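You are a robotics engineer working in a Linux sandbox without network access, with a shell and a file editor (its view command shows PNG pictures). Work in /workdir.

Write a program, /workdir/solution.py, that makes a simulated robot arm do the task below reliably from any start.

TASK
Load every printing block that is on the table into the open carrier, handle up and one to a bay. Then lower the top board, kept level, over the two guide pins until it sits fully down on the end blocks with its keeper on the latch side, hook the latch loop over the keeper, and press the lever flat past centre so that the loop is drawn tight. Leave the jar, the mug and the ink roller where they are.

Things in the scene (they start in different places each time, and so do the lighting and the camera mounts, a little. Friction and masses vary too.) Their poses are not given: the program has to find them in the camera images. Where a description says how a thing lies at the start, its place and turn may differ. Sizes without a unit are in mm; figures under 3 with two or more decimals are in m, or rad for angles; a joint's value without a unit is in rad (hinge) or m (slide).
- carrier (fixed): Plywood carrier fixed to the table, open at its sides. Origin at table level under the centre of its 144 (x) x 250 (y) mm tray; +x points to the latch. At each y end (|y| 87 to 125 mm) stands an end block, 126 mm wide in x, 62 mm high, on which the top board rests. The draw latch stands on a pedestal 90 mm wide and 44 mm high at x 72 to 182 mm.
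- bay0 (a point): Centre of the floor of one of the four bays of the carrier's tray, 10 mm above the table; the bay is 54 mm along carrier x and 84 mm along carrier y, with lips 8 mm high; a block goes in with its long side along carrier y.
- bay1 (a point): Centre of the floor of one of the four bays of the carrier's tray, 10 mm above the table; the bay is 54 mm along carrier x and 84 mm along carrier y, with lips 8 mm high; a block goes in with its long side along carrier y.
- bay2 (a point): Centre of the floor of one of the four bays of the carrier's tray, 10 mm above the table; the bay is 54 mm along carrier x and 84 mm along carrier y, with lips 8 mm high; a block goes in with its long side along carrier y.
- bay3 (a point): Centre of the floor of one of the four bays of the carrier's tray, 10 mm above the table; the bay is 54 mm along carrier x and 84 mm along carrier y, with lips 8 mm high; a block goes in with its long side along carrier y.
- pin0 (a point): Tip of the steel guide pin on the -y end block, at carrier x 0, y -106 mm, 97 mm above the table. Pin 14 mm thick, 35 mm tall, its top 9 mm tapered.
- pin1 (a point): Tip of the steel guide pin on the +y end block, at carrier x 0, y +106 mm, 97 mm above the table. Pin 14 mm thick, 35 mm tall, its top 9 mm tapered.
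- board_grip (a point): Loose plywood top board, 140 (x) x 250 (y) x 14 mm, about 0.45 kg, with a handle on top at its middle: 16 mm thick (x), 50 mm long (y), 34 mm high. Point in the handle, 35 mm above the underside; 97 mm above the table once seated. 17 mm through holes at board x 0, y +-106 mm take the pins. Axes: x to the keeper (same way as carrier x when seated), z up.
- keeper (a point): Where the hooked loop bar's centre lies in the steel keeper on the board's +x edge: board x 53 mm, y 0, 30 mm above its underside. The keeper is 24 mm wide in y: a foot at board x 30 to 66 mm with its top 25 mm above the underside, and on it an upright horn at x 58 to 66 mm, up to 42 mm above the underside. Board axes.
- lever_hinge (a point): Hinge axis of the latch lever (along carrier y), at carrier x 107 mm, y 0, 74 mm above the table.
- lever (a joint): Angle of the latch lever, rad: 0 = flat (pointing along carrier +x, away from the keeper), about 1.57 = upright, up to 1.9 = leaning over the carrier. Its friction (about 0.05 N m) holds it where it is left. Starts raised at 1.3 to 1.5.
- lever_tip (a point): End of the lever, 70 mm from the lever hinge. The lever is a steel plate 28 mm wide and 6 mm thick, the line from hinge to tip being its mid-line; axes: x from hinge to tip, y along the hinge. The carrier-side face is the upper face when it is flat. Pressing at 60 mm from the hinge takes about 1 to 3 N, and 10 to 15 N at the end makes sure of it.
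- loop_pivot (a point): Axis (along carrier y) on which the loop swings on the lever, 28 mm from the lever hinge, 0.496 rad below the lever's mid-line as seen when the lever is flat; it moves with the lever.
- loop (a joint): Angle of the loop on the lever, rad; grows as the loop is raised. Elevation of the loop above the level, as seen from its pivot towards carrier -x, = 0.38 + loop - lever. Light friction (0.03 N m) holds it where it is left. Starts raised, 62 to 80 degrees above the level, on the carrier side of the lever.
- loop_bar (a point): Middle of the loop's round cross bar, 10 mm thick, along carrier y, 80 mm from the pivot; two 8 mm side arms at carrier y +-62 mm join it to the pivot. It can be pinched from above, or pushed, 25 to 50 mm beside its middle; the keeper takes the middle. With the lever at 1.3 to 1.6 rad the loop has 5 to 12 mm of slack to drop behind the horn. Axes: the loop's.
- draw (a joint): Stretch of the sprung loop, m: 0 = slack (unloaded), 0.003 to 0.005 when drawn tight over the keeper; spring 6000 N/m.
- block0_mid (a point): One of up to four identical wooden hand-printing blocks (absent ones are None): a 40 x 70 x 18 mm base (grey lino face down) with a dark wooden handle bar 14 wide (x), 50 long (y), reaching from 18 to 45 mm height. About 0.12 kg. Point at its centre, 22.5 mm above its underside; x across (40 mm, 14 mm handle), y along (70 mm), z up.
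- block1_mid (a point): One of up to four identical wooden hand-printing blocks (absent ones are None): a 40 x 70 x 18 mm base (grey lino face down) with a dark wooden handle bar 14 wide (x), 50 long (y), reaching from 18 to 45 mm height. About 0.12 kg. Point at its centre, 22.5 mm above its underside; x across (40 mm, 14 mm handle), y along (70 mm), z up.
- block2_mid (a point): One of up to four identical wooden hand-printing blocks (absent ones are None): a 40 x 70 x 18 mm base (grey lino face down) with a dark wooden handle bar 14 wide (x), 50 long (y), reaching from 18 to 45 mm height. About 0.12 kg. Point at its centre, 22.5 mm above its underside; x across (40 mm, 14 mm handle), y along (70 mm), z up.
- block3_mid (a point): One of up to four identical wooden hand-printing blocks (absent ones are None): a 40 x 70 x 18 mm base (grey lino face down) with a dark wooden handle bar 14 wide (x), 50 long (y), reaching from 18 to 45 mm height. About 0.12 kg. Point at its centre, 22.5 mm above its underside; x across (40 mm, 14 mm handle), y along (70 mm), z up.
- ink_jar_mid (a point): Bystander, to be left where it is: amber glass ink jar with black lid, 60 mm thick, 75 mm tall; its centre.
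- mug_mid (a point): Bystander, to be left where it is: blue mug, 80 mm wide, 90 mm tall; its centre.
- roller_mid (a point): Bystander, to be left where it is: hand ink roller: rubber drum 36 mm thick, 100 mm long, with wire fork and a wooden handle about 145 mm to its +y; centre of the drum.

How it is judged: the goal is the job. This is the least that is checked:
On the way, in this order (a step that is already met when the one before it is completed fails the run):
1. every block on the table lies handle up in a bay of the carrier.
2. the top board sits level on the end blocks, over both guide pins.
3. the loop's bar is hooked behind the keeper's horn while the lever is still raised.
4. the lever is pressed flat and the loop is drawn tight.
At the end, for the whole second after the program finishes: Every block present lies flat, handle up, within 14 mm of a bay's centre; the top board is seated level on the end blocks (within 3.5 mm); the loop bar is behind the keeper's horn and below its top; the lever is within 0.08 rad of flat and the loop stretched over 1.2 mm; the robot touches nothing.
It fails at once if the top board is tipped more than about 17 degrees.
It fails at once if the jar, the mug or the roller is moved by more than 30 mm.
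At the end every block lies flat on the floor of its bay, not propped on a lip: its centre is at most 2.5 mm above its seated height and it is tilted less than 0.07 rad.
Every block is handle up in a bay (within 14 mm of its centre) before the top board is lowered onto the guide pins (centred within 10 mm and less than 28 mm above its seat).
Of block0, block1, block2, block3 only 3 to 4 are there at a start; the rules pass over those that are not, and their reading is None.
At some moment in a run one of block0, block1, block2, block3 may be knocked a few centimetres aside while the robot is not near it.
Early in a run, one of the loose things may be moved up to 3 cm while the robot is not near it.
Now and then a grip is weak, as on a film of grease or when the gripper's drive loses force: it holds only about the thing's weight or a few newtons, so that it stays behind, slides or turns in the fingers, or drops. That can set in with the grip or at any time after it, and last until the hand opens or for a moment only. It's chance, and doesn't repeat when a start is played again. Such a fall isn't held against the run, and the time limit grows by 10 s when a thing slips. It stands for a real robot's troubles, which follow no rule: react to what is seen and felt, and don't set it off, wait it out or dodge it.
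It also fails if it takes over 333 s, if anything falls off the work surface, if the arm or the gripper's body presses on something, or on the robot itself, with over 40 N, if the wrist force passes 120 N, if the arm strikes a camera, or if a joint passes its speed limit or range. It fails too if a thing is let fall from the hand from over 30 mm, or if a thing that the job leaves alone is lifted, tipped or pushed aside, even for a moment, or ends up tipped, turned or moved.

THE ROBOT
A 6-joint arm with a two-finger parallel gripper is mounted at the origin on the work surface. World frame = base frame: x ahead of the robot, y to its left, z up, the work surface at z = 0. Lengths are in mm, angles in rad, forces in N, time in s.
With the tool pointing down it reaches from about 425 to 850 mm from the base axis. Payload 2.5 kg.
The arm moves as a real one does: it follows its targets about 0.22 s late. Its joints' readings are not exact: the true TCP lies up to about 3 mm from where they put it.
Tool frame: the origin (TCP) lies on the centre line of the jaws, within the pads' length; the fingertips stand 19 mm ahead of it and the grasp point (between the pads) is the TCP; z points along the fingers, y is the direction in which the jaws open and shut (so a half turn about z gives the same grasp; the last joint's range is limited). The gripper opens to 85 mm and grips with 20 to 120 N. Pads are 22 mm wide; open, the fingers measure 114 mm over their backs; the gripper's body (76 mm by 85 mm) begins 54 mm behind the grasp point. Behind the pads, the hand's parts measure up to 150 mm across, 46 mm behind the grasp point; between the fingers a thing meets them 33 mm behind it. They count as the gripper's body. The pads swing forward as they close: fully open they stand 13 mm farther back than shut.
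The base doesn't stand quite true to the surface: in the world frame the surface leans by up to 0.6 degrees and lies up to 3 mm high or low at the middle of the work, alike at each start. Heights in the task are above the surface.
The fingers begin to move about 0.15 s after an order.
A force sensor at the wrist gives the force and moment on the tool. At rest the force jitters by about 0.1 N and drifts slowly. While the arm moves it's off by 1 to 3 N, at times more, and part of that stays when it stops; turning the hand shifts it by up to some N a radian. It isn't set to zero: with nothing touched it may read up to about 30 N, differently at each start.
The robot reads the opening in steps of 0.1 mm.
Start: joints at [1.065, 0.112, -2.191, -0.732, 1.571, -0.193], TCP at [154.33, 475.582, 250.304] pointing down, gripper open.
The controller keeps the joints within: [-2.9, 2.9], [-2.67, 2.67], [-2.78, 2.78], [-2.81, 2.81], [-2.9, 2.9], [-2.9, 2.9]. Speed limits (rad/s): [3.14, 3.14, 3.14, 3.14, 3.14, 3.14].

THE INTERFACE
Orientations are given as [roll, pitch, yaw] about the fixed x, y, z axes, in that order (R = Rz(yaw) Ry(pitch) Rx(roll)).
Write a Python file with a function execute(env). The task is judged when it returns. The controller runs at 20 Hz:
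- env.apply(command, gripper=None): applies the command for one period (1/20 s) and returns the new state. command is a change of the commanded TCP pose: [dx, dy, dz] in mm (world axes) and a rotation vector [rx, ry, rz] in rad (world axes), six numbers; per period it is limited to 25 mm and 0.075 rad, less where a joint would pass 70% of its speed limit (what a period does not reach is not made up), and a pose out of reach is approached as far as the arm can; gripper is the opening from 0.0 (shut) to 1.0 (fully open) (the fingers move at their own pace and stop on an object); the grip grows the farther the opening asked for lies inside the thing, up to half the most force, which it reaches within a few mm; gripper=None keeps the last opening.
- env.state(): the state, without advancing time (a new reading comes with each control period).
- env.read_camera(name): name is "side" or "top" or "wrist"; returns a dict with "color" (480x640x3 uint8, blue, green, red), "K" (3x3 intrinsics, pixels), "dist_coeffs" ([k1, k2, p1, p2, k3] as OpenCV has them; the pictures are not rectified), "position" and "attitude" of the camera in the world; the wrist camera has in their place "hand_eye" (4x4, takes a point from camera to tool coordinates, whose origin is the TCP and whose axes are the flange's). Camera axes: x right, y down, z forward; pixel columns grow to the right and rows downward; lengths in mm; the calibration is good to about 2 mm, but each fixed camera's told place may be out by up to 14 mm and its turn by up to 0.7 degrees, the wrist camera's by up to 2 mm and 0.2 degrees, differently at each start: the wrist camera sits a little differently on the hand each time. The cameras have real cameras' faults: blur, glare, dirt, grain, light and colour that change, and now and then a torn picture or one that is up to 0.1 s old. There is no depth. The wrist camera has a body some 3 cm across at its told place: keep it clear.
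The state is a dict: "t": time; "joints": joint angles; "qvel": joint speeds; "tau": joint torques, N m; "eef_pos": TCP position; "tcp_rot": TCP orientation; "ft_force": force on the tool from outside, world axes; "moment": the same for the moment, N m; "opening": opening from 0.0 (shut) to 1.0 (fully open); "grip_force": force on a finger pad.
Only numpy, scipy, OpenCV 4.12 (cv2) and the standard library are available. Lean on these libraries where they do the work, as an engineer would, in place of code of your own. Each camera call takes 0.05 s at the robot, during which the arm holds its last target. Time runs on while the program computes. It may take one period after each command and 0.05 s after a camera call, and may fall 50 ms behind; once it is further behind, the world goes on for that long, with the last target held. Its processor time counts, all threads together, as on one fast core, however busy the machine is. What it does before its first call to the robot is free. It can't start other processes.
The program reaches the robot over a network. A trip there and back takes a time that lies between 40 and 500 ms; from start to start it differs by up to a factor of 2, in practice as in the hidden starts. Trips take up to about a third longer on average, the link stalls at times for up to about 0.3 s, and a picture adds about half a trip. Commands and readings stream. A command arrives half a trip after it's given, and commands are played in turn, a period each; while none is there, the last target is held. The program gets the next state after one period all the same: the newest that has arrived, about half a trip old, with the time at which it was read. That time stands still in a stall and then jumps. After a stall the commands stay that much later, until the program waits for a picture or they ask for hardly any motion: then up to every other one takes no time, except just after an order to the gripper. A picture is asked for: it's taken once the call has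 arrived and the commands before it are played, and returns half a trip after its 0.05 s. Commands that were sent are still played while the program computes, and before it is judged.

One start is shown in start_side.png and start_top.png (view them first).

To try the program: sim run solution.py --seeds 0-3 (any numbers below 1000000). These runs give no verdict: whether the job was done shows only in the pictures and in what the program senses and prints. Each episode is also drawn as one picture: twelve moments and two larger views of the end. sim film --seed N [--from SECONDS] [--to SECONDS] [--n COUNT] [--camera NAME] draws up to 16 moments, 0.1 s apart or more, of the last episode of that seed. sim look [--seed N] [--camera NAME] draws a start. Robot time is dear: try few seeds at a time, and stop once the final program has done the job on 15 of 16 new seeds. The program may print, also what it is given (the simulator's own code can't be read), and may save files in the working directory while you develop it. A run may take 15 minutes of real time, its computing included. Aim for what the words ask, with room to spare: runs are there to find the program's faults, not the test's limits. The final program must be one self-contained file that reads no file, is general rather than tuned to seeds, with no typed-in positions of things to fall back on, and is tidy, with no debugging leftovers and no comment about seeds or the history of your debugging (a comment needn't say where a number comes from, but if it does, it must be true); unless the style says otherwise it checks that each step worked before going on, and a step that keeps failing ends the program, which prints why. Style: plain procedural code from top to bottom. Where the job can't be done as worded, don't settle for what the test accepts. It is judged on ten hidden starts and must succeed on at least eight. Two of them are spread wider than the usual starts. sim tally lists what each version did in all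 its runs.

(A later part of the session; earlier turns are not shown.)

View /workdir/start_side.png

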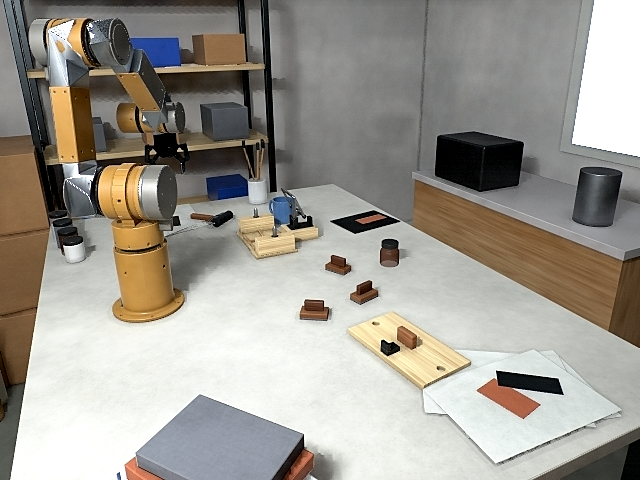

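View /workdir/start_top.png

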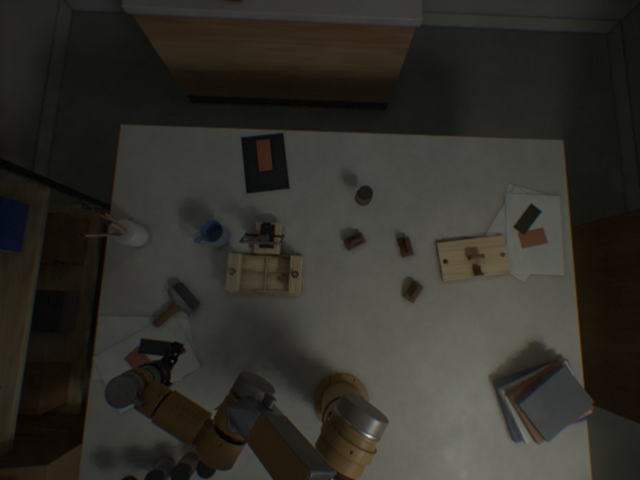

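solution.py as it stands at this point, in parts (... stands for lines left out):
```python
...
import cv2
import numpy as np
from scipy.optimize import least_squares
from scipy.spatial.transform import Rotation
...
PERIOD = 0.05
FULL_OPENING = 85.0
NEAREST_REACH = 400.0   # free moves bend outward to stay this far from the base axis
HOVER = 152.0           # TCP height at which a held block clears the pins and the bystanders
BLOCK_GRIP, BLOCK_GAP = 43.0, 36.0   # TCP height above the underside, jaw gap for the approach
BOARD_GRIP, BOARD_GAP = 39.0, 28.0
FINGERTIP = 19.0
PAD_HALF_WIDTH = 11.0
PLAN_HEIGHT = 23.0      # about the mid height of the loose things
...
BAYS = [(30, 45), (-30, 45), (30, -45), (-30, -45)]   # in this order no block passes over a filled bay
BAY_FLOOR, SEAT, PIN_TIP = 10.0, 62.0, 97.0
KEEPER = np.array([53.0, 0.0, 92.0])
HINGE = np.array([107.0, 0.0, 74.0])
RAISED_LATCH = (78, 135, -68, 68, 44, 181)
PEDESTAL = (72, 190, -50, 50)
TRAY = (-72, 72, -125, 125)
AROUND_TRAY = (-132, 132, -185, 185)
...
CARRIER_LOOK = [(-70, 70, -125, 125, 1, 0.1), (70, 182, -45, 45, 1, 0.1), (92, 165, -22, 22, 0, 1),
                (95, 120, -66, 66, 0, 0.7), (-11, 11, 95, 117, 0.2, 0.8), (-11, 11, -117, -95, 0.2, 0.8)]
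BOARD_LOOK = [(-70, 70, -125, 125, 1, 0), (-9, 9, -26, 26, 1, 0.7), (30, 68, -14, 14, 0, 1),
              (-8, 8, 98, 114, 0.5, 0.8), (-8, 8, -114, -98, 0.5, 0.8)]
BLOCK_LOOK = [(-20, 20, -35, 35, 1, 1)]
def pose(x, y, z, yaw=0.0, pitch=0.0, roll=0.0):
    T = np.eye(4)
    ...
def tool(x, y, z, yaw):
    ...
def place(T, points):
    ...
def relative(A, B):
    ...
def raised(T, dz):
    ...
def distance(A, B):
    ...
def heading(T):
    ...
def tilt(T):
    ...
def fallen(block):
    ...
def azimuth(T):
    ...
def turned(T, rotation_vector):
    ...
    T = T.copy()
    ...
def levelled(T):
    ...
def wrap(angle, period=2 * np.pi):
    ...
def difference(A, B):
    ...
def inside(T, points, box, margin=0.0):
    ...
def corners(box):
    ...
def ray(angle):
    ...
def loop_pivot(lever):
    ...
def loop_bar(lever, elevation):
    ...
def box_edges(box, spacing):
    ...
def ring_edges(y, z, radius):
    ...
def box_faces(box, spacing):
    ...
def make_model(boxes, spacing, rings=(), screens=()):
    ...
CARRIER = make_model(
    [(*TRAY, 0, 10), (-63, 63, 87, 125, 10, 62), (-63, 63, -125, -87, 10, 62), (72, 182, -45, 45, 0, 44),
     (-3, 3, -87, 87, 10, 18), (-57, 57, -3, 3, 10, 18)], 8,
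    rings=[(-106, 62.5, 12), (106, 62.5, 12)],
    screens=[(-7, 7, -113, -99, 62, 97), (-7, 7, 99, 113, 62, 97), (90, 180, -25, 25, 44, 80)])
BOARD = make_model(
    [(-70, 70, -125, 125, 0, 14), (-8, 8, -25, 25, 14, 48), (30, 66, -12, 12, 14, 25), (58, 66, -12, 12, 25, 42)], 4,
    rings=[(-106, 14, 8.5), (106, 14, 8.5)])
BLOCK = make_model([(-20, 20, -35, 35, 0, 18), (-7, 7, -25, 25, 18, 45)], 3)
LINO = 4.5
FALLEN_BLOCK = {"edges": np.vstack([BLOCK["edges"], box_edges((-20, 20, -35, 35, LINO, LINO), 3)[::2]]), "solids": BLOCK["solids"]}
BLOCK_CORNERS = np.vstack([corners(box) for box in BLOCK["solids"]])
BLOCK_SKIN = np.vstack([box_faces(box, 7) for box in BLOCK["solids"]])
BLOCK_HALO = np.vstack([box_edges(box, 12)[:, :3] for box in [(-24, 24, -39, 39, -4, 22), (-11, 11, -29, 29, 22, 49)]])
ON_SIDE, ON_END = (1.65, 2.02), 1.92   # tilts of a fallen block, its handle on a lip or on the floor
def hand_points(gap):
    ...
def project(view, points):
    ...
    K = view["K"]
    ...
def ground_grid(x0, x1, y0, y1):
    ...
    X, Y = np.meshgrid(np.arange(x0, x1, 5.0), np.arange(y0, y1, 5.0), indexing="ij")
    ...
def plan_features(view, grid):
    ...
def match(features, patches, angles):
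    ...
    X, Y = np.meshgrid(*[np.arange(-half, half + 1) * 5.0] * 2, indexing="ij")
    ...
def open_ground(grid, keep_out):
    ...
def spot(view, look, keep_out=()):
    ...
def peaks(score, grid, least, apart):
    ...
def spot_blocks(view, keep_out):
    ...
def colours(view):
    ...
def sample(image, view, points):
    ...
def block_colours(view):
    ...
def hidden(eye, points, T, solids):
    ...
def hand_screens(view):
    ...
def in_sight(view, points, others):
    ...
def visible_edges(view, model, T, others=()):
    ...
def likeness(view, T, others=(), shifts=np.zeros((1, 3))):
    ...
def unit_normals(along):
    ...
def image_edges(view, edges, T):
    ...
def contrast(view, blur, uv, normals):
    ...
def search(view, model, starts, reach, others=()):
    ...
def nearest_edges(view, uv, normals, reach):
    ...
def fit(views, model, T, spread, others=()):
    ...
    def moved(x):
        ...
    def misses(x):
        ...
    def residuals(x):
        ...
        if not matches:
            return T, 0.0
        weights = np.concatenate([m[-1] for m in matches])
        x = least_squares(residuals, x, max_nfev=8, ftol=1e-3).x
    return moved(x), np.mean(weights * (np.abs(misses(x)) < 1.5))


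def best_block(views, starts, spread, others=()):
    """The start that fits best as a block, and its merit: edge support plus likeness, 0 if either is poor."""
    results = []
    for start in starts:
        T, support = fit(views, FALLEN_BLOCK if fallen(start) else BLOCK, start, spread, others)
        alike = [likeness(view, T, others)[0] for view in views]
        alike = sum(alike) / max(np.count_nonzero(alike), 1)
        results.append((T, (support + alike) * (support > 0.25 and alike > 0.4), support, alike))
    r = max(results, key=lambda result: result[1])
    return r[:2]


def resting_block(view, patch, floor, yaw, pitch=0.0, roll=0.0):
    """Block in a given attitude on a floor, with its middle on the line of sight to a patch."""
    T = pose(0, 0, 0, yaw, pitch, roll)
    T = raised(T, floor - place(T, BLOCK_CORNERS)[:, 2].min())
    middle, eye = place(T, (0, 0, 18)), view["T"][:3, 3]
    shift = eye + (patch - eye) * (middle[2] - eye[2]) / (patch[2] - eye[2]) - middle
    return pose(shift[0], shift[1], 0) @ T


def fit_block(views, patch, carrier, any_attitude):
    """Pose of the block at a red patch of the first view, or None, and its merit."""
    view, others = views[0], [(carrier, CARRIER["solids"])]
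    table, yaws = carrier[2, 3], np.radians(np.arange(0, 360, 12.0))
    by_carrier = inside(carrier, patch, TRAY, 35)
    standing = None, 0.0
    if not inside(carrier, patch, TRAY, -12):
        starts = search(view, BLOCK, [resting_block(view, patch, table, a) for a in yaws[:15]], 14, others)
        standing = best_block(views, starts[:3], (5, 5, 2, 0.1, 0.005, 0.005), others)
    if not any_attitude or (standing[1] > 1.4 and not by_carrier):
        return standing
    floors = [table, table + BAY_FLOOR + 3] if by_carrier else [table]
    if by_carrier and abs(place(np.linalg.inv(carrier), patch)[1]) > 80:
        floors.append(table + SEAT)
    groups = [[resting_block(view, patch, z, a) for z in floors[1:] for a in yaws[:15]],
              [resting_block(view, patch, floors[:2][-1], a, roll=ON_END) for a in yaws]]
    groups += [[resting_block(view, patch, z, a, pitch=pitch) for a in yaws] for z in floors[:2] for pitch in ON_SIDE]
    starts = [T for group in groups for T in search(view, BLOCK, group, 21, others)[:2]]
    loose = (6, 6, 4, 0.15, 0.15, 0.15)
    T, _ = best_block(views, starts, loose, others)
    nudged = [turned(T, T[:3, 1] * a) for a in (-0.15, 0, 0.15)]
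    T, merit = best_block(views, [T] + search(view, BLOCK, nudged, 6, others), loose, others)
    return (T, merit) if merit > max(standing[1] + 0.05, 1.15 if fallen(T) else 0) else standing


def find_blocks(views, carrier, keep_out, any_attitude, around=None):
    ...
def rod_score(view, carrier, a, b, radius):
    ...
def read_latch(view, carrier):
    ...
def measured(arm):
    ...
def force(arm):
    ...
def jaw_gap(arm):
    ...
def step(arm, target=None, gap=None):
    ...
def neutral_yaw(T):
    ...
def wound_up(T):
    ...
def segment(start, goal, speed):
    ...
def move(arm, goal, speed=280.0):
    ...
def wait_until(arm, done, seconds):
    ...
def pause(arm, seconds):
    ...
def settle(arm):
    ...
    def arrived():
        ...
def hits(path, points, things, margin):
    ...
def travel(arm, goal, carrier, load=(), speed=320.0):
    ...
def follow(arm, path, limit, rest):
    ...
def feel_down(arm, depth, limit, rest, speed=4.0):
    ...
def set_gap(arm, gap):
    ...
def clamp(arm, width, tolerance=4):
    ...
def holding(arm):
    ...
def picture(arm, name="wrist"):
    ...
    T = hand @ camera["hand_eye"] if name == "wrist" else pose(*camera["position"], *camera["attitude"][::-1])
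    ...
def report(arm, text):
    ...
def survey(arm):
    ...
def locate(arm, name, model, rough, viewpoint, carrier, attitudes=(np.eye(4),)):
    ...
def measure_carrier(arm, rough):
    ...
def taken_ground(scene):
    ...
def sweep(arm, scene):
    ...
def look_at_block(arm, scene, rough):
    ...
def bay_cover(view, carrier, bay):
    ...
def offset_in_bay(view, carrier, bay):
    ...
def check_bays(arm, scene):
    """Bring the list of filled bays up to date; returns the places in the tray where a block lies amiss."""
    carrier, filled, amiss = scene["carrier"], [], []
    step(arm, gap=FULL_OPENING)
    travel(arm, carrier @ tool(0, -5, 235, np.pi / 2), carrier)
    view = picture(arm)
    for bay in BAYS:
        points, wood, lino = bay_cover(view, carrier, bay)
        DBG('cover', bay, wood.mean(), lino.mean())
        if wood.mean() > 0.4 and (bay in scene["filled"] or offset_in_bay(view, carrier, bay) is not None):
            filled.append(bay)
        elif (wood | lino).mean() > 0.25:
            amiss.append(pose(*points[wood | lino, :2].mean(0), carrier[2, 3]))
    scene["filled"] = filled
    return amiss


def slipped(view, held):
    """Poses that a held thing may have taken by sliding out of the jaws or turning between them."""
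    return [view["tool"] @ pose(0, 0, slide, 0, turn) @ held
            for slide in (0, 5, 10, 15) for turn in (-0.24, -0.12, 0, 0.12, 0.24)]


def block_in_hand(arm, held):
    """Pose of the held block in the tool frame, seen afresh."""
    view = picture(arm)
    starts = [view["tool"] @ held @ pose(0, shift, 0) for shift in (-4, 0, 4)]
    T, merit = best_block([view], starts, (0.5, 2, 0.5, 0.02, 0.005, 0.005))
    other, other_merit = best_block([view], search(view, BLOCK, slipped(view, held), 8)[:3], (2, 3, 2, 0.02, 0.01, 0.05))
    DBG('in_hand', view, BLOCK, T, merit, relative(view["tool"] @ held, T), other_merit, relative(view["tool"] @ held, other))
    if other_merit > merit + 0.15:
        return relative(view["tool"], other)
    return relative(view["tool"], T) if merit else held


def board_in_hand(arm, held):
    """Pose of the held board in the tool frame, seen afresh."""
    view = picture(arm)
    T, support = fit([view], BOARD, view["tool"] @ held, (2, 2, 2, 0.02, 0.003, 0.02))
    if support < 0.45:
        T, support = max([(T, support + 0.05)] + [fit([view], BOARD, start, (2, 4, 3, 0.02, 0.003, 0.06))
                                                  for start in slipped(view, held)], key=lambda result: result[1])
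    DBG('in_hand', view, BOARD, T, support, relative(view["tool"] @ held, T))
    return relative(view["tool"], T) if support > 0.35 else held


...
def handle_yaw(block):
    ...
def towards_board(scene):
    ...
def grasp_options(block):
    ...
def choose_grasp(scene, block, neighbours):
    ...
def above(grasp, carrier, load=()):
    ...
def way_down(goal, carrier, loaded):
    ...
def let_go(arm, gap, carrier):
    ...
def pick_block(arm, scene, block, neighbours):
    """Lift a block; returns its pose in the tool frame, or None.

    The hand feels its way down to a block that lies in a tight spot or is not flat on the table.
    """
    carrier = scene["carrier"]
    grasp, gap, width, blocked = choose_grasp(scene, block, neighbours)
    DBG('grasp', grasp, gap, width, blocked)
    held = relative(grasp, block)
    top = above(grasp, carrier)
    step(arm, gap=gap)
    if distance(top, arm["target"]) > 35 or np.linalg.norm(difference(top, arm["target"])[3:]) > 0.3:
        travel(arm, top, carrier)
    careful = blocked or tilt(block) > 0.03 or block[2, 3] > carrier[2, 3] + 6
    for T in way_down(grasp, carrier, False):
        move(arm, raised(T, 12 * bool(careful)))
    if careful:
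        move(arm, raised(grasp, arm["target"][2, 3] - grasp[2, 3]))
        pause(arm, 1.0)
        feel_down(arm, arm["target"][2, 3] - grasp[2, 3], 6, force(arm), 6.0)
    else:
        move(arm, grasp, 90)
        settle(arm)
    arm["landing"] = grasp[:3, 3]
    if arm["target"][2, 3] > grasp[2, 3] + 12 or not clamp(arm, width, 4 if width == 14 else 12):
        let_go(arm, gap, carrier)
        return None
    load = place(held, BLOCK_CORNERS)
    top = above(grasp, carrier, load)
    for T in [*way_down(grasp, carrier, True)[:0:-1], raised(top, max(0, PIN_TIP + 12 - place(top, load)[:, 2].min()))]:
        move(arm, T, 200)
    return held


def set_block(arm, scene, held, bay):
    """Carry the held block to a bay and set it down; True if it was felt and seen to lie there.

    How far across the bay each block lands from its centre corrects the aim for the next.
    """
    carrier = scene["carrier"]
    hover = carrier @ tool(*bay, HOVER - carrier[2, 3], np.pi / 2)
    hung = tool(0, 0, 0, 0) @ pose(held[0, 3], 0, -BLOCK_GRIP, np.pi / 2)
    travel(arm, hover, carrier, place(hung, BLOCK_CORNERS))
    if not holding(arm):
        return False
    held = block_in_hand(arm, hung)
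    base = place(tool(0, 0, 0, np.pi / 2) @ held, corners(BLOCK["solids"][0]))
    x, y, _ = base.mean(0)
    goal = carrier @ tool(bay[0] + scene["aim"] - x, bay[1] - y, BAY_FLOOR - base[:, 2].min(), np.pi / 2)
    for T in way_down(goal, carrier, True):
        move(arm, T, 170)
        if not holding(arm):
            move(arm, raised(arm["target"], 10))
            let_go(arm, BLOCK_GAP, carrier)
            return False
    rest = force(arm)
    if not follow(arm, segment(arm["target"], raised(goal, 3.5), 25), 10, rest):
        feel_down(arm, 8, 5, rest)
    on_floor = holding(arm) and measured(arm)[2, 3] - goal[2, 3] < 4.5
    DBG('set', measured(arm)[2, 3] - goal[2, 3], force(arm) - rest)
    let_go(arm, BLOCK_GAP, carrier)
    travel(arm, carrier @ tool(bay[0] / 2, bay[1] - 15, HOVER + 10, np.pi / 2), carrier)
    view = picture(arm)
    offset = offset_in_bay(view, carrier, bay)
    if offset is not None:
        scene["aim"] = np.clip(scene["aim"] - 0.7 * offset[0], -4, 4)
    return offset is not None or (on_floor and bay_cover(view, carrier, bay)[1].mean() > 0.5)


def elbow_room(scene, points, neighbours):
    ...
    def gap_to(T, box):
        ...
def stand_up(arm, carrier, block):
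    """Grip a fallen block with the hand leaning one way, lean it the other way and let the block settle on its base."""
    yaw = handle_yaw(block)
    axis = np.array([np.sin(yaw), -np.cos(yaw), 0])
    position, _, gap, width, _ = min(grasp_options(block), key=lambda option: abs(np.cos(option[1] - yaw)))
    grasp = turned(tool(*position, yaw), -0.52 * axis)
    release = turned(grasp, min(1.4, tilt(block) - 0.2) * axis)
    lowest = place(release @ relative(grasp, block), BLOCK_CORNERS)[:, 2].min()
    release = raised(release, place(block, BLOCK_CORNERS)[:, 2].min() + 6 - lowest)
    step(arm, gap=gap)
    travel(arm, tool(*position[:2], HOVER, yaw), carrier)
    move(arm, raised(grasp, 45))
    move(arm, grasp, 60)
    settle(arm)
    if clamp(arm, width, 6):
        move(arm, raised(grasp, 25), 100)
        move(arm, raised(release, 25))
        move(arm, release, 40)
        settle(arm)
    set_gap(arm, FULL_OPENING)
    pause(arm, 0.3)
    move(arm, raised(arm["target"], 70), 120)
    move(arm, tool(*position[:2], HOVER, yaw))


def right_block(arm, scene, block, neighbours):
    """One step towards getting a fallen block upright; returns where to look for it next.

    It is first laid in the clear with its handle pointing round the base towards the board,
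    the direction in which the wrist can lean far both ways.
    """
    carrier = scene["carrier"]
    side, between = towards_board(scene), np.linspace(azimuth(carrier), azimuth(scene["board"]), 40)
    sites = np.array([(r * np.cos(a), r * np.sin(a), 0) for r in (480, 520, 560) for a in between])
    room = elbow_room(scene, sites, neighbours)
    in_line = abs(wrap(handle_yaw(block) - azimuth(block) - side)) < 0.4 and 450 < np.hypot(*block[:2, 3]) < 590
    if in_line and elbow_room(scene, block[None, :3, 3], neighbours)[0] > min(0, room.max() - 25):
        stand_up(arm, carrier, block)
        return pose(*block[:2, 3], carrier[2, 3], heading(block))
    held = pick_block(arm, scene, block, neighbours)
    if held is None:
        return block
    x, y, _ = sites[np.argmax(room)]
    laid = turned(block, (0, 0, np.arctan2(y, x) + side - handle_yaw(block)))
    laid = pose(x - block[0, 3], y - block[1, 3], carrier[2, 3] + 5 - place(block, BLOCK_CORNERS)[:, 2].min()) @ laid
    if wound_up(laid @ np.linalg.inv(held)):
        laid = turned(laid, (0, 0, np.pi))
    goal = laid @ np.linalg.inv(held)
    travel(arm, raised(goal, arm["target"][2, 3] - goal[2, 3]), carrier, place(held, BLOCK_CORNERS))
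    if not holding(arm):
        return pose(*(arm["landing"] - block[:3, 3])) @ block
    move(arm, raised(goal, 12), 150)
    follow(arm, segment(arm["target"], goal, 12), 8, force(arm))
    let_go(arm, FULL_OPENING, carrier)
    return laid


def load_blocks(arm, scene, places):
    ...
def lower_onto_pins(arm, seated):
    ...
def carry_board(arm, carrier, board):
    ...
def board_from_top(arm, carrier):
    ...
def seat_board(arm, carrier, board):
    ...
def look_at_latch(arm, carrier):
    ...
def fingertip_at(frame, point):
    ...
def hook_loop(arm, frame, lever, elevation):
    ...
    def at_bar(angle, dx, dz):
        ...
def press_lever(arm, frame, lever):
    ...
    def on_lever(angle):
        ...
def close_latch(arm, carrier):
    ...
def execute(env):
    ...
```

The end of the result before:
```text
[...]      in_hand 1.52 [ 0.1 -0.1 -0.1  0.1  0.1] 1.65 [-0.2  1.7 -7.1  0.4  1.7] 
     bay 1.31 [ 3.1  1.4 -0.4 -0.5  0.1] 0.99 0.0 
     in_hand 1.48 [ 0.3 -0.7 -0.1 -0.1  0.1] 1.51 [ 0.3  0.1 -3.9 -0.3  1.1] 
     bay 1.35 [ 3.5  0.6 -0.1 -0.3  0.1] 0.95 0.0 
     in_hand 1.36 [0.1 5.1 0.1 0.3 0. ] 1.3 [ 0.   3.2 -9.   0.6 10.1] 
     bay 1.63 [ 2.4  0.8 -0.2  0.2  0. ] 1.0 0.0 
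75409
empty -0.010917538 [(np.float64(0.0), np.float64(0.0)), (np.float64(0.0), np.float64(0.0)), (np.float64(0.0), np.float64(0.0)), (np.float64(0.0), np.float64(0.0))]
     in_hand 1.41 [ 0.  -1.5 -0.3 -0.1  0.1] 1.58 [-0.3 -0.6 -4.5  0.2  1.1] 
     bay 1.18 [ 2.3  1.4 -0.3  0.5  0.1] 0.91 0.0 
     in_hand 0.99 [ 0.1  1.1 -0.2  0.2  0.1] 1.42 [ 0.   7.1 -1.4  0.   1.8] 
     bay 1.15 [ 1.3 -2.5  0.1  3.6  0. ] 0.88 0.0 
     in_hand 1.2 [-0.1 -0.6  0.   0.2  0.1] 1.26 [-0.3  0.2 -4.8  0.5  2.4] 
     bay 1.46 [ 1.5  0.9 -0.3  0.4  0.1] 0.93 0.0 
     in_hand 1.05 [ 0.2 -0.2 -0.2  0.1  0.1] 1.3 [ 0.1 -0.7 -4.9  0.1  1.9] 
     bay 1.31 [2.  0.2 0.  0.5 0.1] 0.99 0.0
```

```bash
cd /workdir; python3 - <<'E'
s=open('solution.py').read()
def rep(a,b):
    global s
    assert a in s,a
    s=s.replace(a,b)
def between(a,b,new):
    global s
    i=s.index(a);j=s.index(b,i) if b else len(s);s=s[:i]+new+s[j:]
between("def best_block(","def resting_block(",'''def best_block(views, starts, spread, others=()):
    """The start that fits best as a block, and its merit.

    Merit is edge support plus likeness, 0 if either is poor, and less for a fit that floats off the start's height.
    """
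    results = []
    for start in starts:
        T, support = fit(views, FALLEN_BLOCK if fallen(start) else BLOCK, start, spread, others)
        alike = [likeness(view, T, others)[0] for view in views]
        alike = sum(alike) / max(np.count_nonzero(alike), 1)
        floating = max(0, abs(lowest(T) - lowest(start)) - 5)
        results.append((T, (support + alike - 0.015 * floating) * (support > 0.25 and alike > 0.4)))
    return max(results, key=lambda result: result[1])


''')
rep("def best_block(",'''def lowest(block):
    return place(block, BLOCK_CORNERS)[:, 2].min()


def best_block(''')
rep("raised(T, floor - place(T, BLOCK_CORNERS)[:, 2].min())","raised(T, floor - lowest(T))")
rep('''    T, _ = best_block(views, starts, loose, others)
    nudged = [turned(T, T[:3, 1] * a) for a in (-0.15, 0, 0.15)]
    T, merit = best_block(views, [T] + search(view, BLOCK, nudged, 6, others), loose, others)
''','''    T, merit = best_block(views, starts, loose, others)
    if fallen(T):
        nudged = [turned(T, T[:3, 1] * a) for a in (-0.15, 0, 0.15)]
        T, merit = best_block(views, [T] + search(view, BLOCK, nudged, 6, others), loose, others)
''')
rep('''    lowest = place(release @ relative(grasp, block), BLOCK_CORNERS)[:, 2].min()
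    release = raised(release, place(block, BLOCK_CORNERS)[:, 2].min() + 6 - lowest)
''','''    release = raised(release, lowest(block) + 6 - lowest(release @ relative(grasp, block)))
''')
rep("carrier[2, 3] + 5 - place(block, BLOCK_CORNERS)[:, 2].min())","carrier[2, 3] + 5 - lowest(block))")
rep("PIN_TIP + 12 - place(top, load)[:, 2].min())","PIN_TIP + 12 - lowest(top @ held))")
rep('''        if wood.mean() > 0.4 and (bay in scene["filled"] or offset_in_bay(view, carrier, bay) is not None):
            filled.append(bay)
        elif (wood | lino).mean() > 0.25:
''','''        if wood.mean() > 0.2 and (bay in scene["filled"] or offset_in_bay(view, carrier, bay) is not None):
            filled.append(bay)
        elif wood.mean() > 0.1 and (wood | lino).mean() > 0.25:
''')
between("def block_in_hand(","def board_in_hand(",'''def block_in_hand(arm, held):
    """The held block's likeliest pose in the tool frame, and how much lower than that it may hang."""
    view = picture(arm)
    _, merit = best_block([view], [view["tool"] @ held], (0.5, 1.5, 0.5, 0.02, 0.005, 0.005))
    other, other_merit = best_block([view], search(view, BLOCK, slipped(view, held), 8)[:3], (2, 3, 2, 0.02, 0.01, 0.05))
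    DBG('in_hand', view, BLOCK, other, merit, other_merit, relative(view["tool"] @ held, other))
    if other_merit > merit + 0.3:
        return relative(view["tool"], other), 3.0
    return held, max(0, lowest(view["tool"] @ held) - lowest(other)) * (other_merit > merit)


''')
rep("    held = block_in_hand(arm, hung)\n","    held, doubt = block_in_hand(arm, hung)\n")
rep('''        move(arm, T, 170)
        if not holding''','''        move(arm, raised(T, max(0, doubt - 8)), 170)
        if not holding''')
rep('''raised(goal, 3.5), 25), 10, rest):
        feel_down(arm, 8, 5, rest)''','''raised(goal, 3 + doubt), 25), 10, rest):
        feel_down(arm, 9 + doubt, 5, rest)''')
open('solution.py','w').write(s)
E
(cat solution.py dbg.py drop.py; echo "PLAN=lambda r:{1:r.uniform(-150,-40),'board':r.uniform(-380,-300)}") > dev.py; time sim run dev.py --seeds 3,7
```

```text
seed 3: ran (271.62 s, 19.4 s of it while the program computed)
  peaks (forces smoothed over 0.04 s; joint_speed as a share of its limit): {'wrist_N': 28.53, 'joint_speed': 0.53}
  printed:
       6.0 carrier [1] [433.56 202.98   4.6    2.5    0.01  -0.03] 0.71
       8.0 carrier [2] [433.73 203.44   4.68   2.41  -0.04  -0.08] 0.68
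       13.2 found [3] [ 651.61 -227.97   -0.52   68.25   -0.07   -0.03] 1.58
       13.2 found [3] [ 551.37 -243.21    2.12   27.73    0.15    0.04] 1.67
       13.2 grasp  [ 551.48 -243.18   45.12  -62.27    0.    180.  ] 36.0 14 0
    FORCED DROP 21.75 [  6.58 -99.97 147.32]
      23.5 s  a block did not reach its bay
       25.6 bay [4] [471.94 174.96  14.64  -8.52  -0.02  -0.01] 0.94 [  6.98  14.93  -0.04 -10.93  -0.02  -0.01] 0.56 0.08
       29.2 found [6] [ 482.95  179.39   38.93   22.26   76.71 -132.56] 1.37
       29.2 found [6] [ 482.95  179.26   38.78   20.59   77.01 -134.1 ] 1.4
      29.2 s  a block has fallen over
       29.2 grasp  [ 464.32  188.37   38.5  -116.05    0.   -180.  ] 72 42 9
       52.5 bay [7] [457.56 173.21  14.67   1.72  -0.03  -0.  ] 0.88 [-7.46 13.79 -0.01 -0.69 -0.03 -0.  ] 0.56 0.08
       56.0 found [9] [480.31 181.62  38.85  63.74  79.42 -91.79] 1.41
       56.0 found [9] [480.29 181.52  38.72  63.7   79.64 -91.82] 1.41
      56.0 s  a block has fallen over
       56.0 grasp  [ 461.2   190.33   41.73 -114.51    0.   -180.  ] 72 42 2
       91.0 found [11] [ 629.25 -163.92    3.61   67.31   -0.11    0.03] 1.43
       91.0 found [11] [ 558.21 -136.93    1.44   -7.41    0.08   -0.05] 1.63
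       91.0 found [11] [ 561.22 -111.94    3.55   -7.09    0.      0.01] 0.76
       91.0 grasp  [ 558.27 -136.9    44.44   82.59    0.    180.  ] 36.0 14 0
       99.4 in_hand [12] [ 461.47  249.66  105.91 -177.44   -0.09   -3.06] 1.36 1.46 [ 0.34 -0.09 -3.08  0.15 -0.09 -3.07]
       104.3 set  -1.54 [-0.83 -1.21  6.53]
       108.5 bay [13] [461.47 250.53  14.08   3.72  -0.04  -0.04] 1.29 [-0.3   0.88 -0.6   1.31 -0.04 -0.04] 0.98 0.0
     108.5 s  block set in the bay at (30, 45)
       114.1 found [14] [ 628.55 -162.11    3.16   68.86    0.09   -0.03] 1.56
       114.1 found [14] [ 767.6  -161.76   44.31  -23.97   -3.43  112.59] 1.21
       117.8 found [15] [ 628.48 -161.24    0.24   68.27   -0.16    0.01] 1.67
       117.8 grasp  [ 628.44 -161.36   43.24  -21.73    0.    180.  ] 36.0 14 0
       126.7 in_hand [16] [ 401.42  247.99  109.17 -177.57   -0.08   -5.83] 1.22 1.27 [ 0.33 -0.96  0.23  0.03 -0.07 -5.85]
       131.1 set  -2.55 [-1.66 -0.83  8.07]
       134.6 bay [17] [401.61 247.47  14.27   2.62  -0.05  -0.04] 1.53 [-0.24  0.33 -0.42  0.21 -0.05 -0.04] 1.0 0.0
     134.6 s  block set in the bay at (-30, 45)
       140.3 found [19] [ 405.85 -252.43   20.35   66.41   88.35 -171.95] 1.63
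       140.3 found [19] [ 405.77 -252.2    20.87   81.33   88.1  -156.81] 1.59
     140.3 s  a block has fallen over
       162.5 found [20] [ 398.27 -260.46   -0.77   59.29    0.1    -0.01] 1.57
       162.5 grasp  [ 398.3  -260.39   42.23  -30.71    0.    180.  ] 36.0 14 0
       171.6 in_hand [21] [ 464.86  158.51  110.97 -177.46   -0.02    1.48] 1.31 1.45 [ 0.75  1.21  1.98  0.14 -0.02  1.49]
       176.4 set  -4.18 [-2.59 -1.46  9.65]
       180.5 bay [22] [465.49 159.36  14.76   3.06  -0.06   0.01] 1.4 [-0.11 -0.38  0.07  0.65 -0.06  0.01] 1.0 0.0
     180.5 s  block set in the bay at (30, -45)
       184.1 found [23] [ 536.74  267.51   48.17 -176.     -5.58  111.94] 1.25
     193.4 s  3 blocks loaded
       199.3 top board [27] [ 467.87 -481.56    4.01  170.7    -0.01   -0.03] 0.75
       199.3 off  [   5.35 -685.83  -62.67  168.29   -0.01   -0.03]
    FORCED DROP 207.4 [  -7.75 -330.37  158.84]
     212.4 s  the top board slipped from the hand
       219.7 top board [29] [ 433.48 -124.79    5.46  -37.64   -0.06   -0.02] 0.77
       219.7 off  [ -14.03 -327.93  -61.22  -40.05   -0.06   -0.02]
       228.4 in_hand [30] [433.67 203.23 122.82   2.62  -0.08  -0.47] 0.6 [-0.04 -0.15 -1.86  0.21 -0.07 -0.46]
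       239.6 short  0.28
       243.2 top board [31] [435.11 203.54  66.56   2.56  -0.11   0.03] 0.75
       243.2 off  [ 1.39  0.04 -0.13  0.16 -0.11  0.03]
     243.2 s  top board seated
       247.0 latch [32] [434.22 205.44   4.52   2.41   0.     0.  ] 1.38 1.3 False 0.75 0.6 [ 0.58  1.97 61.67  0.   -0.45  0.53]
       256.6 hook  True 91.25 [-3.45 -1.37  6.3 ]
       259.0 latch [33] [434.12 205.44   4.61   2.41   0.     0.  ] 1.34 -0.03 False 0.8 0.61 [ 0.48  1.98 61.86  0.01 -0.06  0.65]
       267.2 press  True 73.22 [-10.24  -2.64  11.32]
       269.8 latch [34] [434.26 205.49   4.6    2.41   0.     0.  ] -0.04 0.39 True 0.75 0.6 [ 0.62  2.03 61.84  0.02 -0.04  0.59]
     269.8 s  latch closed
    saved 78646.0
seed 7: ran (173.78 s, 12.78 s of it while the program computed)
  peaks (forces smoothed over 0.04 s; joint_speed as a share of its limit): {'wrist_N': 16.5, 'joint_speed': 0.42}
  printed:
       6.4 carrier [1] [500.73 187.31   3.6    3.04  -0.04  -0.07] 0.67
       8.6 carrier [2] [500.74 187.76   3.75   2.99  -0.07  -0.12] 0.61
       12.2 found [3] [646.12 -99.45   0.18  19.01  -0.02  -0.  ] 1.4
       12.2 grasp  [646.1  -99.45  43.18 109.01   0.   180.  ] 36.0 14 0
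    FORCED DROP 17.6917 [  9.   -85.   148.25]
      19.5 s  a block did not reach its bay
       21.7 bay [4] [524.75 158.86  13.86   2.51   0.06   0.01] 0.78 [-7.53 14.89  0.11 -0.49  0.06  0.01] 0.44 0.19
       25.5 found [6] [ 550.52  171.19   43.18   13.15   63.7  -156.98] 1.54
      25.5 s  a block has fallen over
       25.5 grasp  [542.49 172.93  42.51  -7.7    0.   180.  ] 85.0 70 0
       57.5 found [8] [ 668.5  -205.71    0.31   96.05   -0.02    0.01] 1.09
       57.5 found [8] [ 572.56 -229.14    0.74   11.16   -0.08   -0.05] 1.36
       57.5 grasp  [ 572.49 -229.12   43.74  101.16    0.    180.  ] 36.0 14 0
      66.2 s  a block did not reach its bay
       69.9 found [9] [ 668.65 -205.72   -0.69   96.39    0.07    0.03] 1.26
       69.9 found [9] [ 571.66 -229.32    0.26   11.5    -0.09   -0.05] 1.47
       69.9 grasp  [ 571.58 -229.3    43.26  101.5     0.    180.  ] 36.0 14 0
       79.0 in_hand [10] [ 527.56  229.87  106.74 -176.79   -0.15   -2.13] 1.24 1.33 [ 1.    4.34 -2.25  0.22 -0.15 -2.12]
       83.9 set  -1.7 [-2.91 -1.36  7.43]
       88.2 bay [11] [528.01 235.45  13.02   3.39  -0.04  -0.09] 1.43 [-0.28  1.2  -0.73  0.4  -0.04 -0.09] 1.0 0.0
      88.2 s  block set in the bay at (30, 45)
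       92.6 found [12] [ 666.2  -203.42   -0.94   96.92    0.15    0.02] 1.34
       92.6 grasp  [ 666.2  -203.31   42.06    6.92    0.    180.  ] 36.0 14 0
     101.3 s  a block did not reach its bay
       105.1 found [13] [ 665.78 -202.8    -0.71   97.28    0.02    0.03] 1.42
       105.1 grasp  [ 665.8  -202.78   42.29    7.28    0.    180.  ] 36.0 14 0
       113.7 in_hand [14] [ 467.74  230.38  103.87 -176.7     0.41   -5.89] 1.07 1.13 [ 0.76  0.73 -5.17  0.31  0.4  -5.88]
       119.3 set  -2.55 [-2.06 -0.46  6.72]
       122.8 bay [15] [467.84 231.15  13.71   3.    -0.08   0.09] 1.36 [-0.59  0.05 -0.03  0.01 -0.08  0.09] 1.0 0.0
     122.8 s  block set in the bay at (-30, 45)
       126.0 found [16] [ 427.21 -103.5     2.07  123.56    0.11   -0.01] 1.44
       128.8 found [17] [ 426.61 -104.63    1.23  123.61   -0.09    0.04] 1.41
       128.8 found [17] [ 417.77  -76.5    21.92  143.94   65.39 -157.2 ] 1.2
       128.8 grasp  [ 426.68 -104.67   44.23   33.61    0.    180.  ] 36.0 14 0
       136.6 in_hand [18] [ 531.74  144.82  106.43 -176.23    0.55   -3.08] 1.21 1.25 [ 1.25 -0.53 -2.57  0.77  0.55 -3.08]
       141.8 set  -1.66 [-1.24  0.56  5.7 ]
       146.5 bay [19] [533.57 144.1   13.87   3.36  -0.18   0.05] 1.41 [ 0.51 -0.31  0.12  0.36 -0.18  0.05] 1.0 0.0
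     146.5 s  block set in the bay at (30, -45)
       152.2 found [21] [ 376.06 -297.8    25.86   52.27   62.31  179.92] 1.51
     152.2 s  a block has fallen over
     172.2 s  stopped: the arm cannot reach [ 371. -304.   25.]
    saved 42797.0
seed 3 drawn, picture: /workdir/pics/film_20_3.png
seed 7 drawn, picture: /workdir/pics/film_20_7.png
2 run

real	3m1.279s
user	0m0.021s
sys	0m0.007s
```

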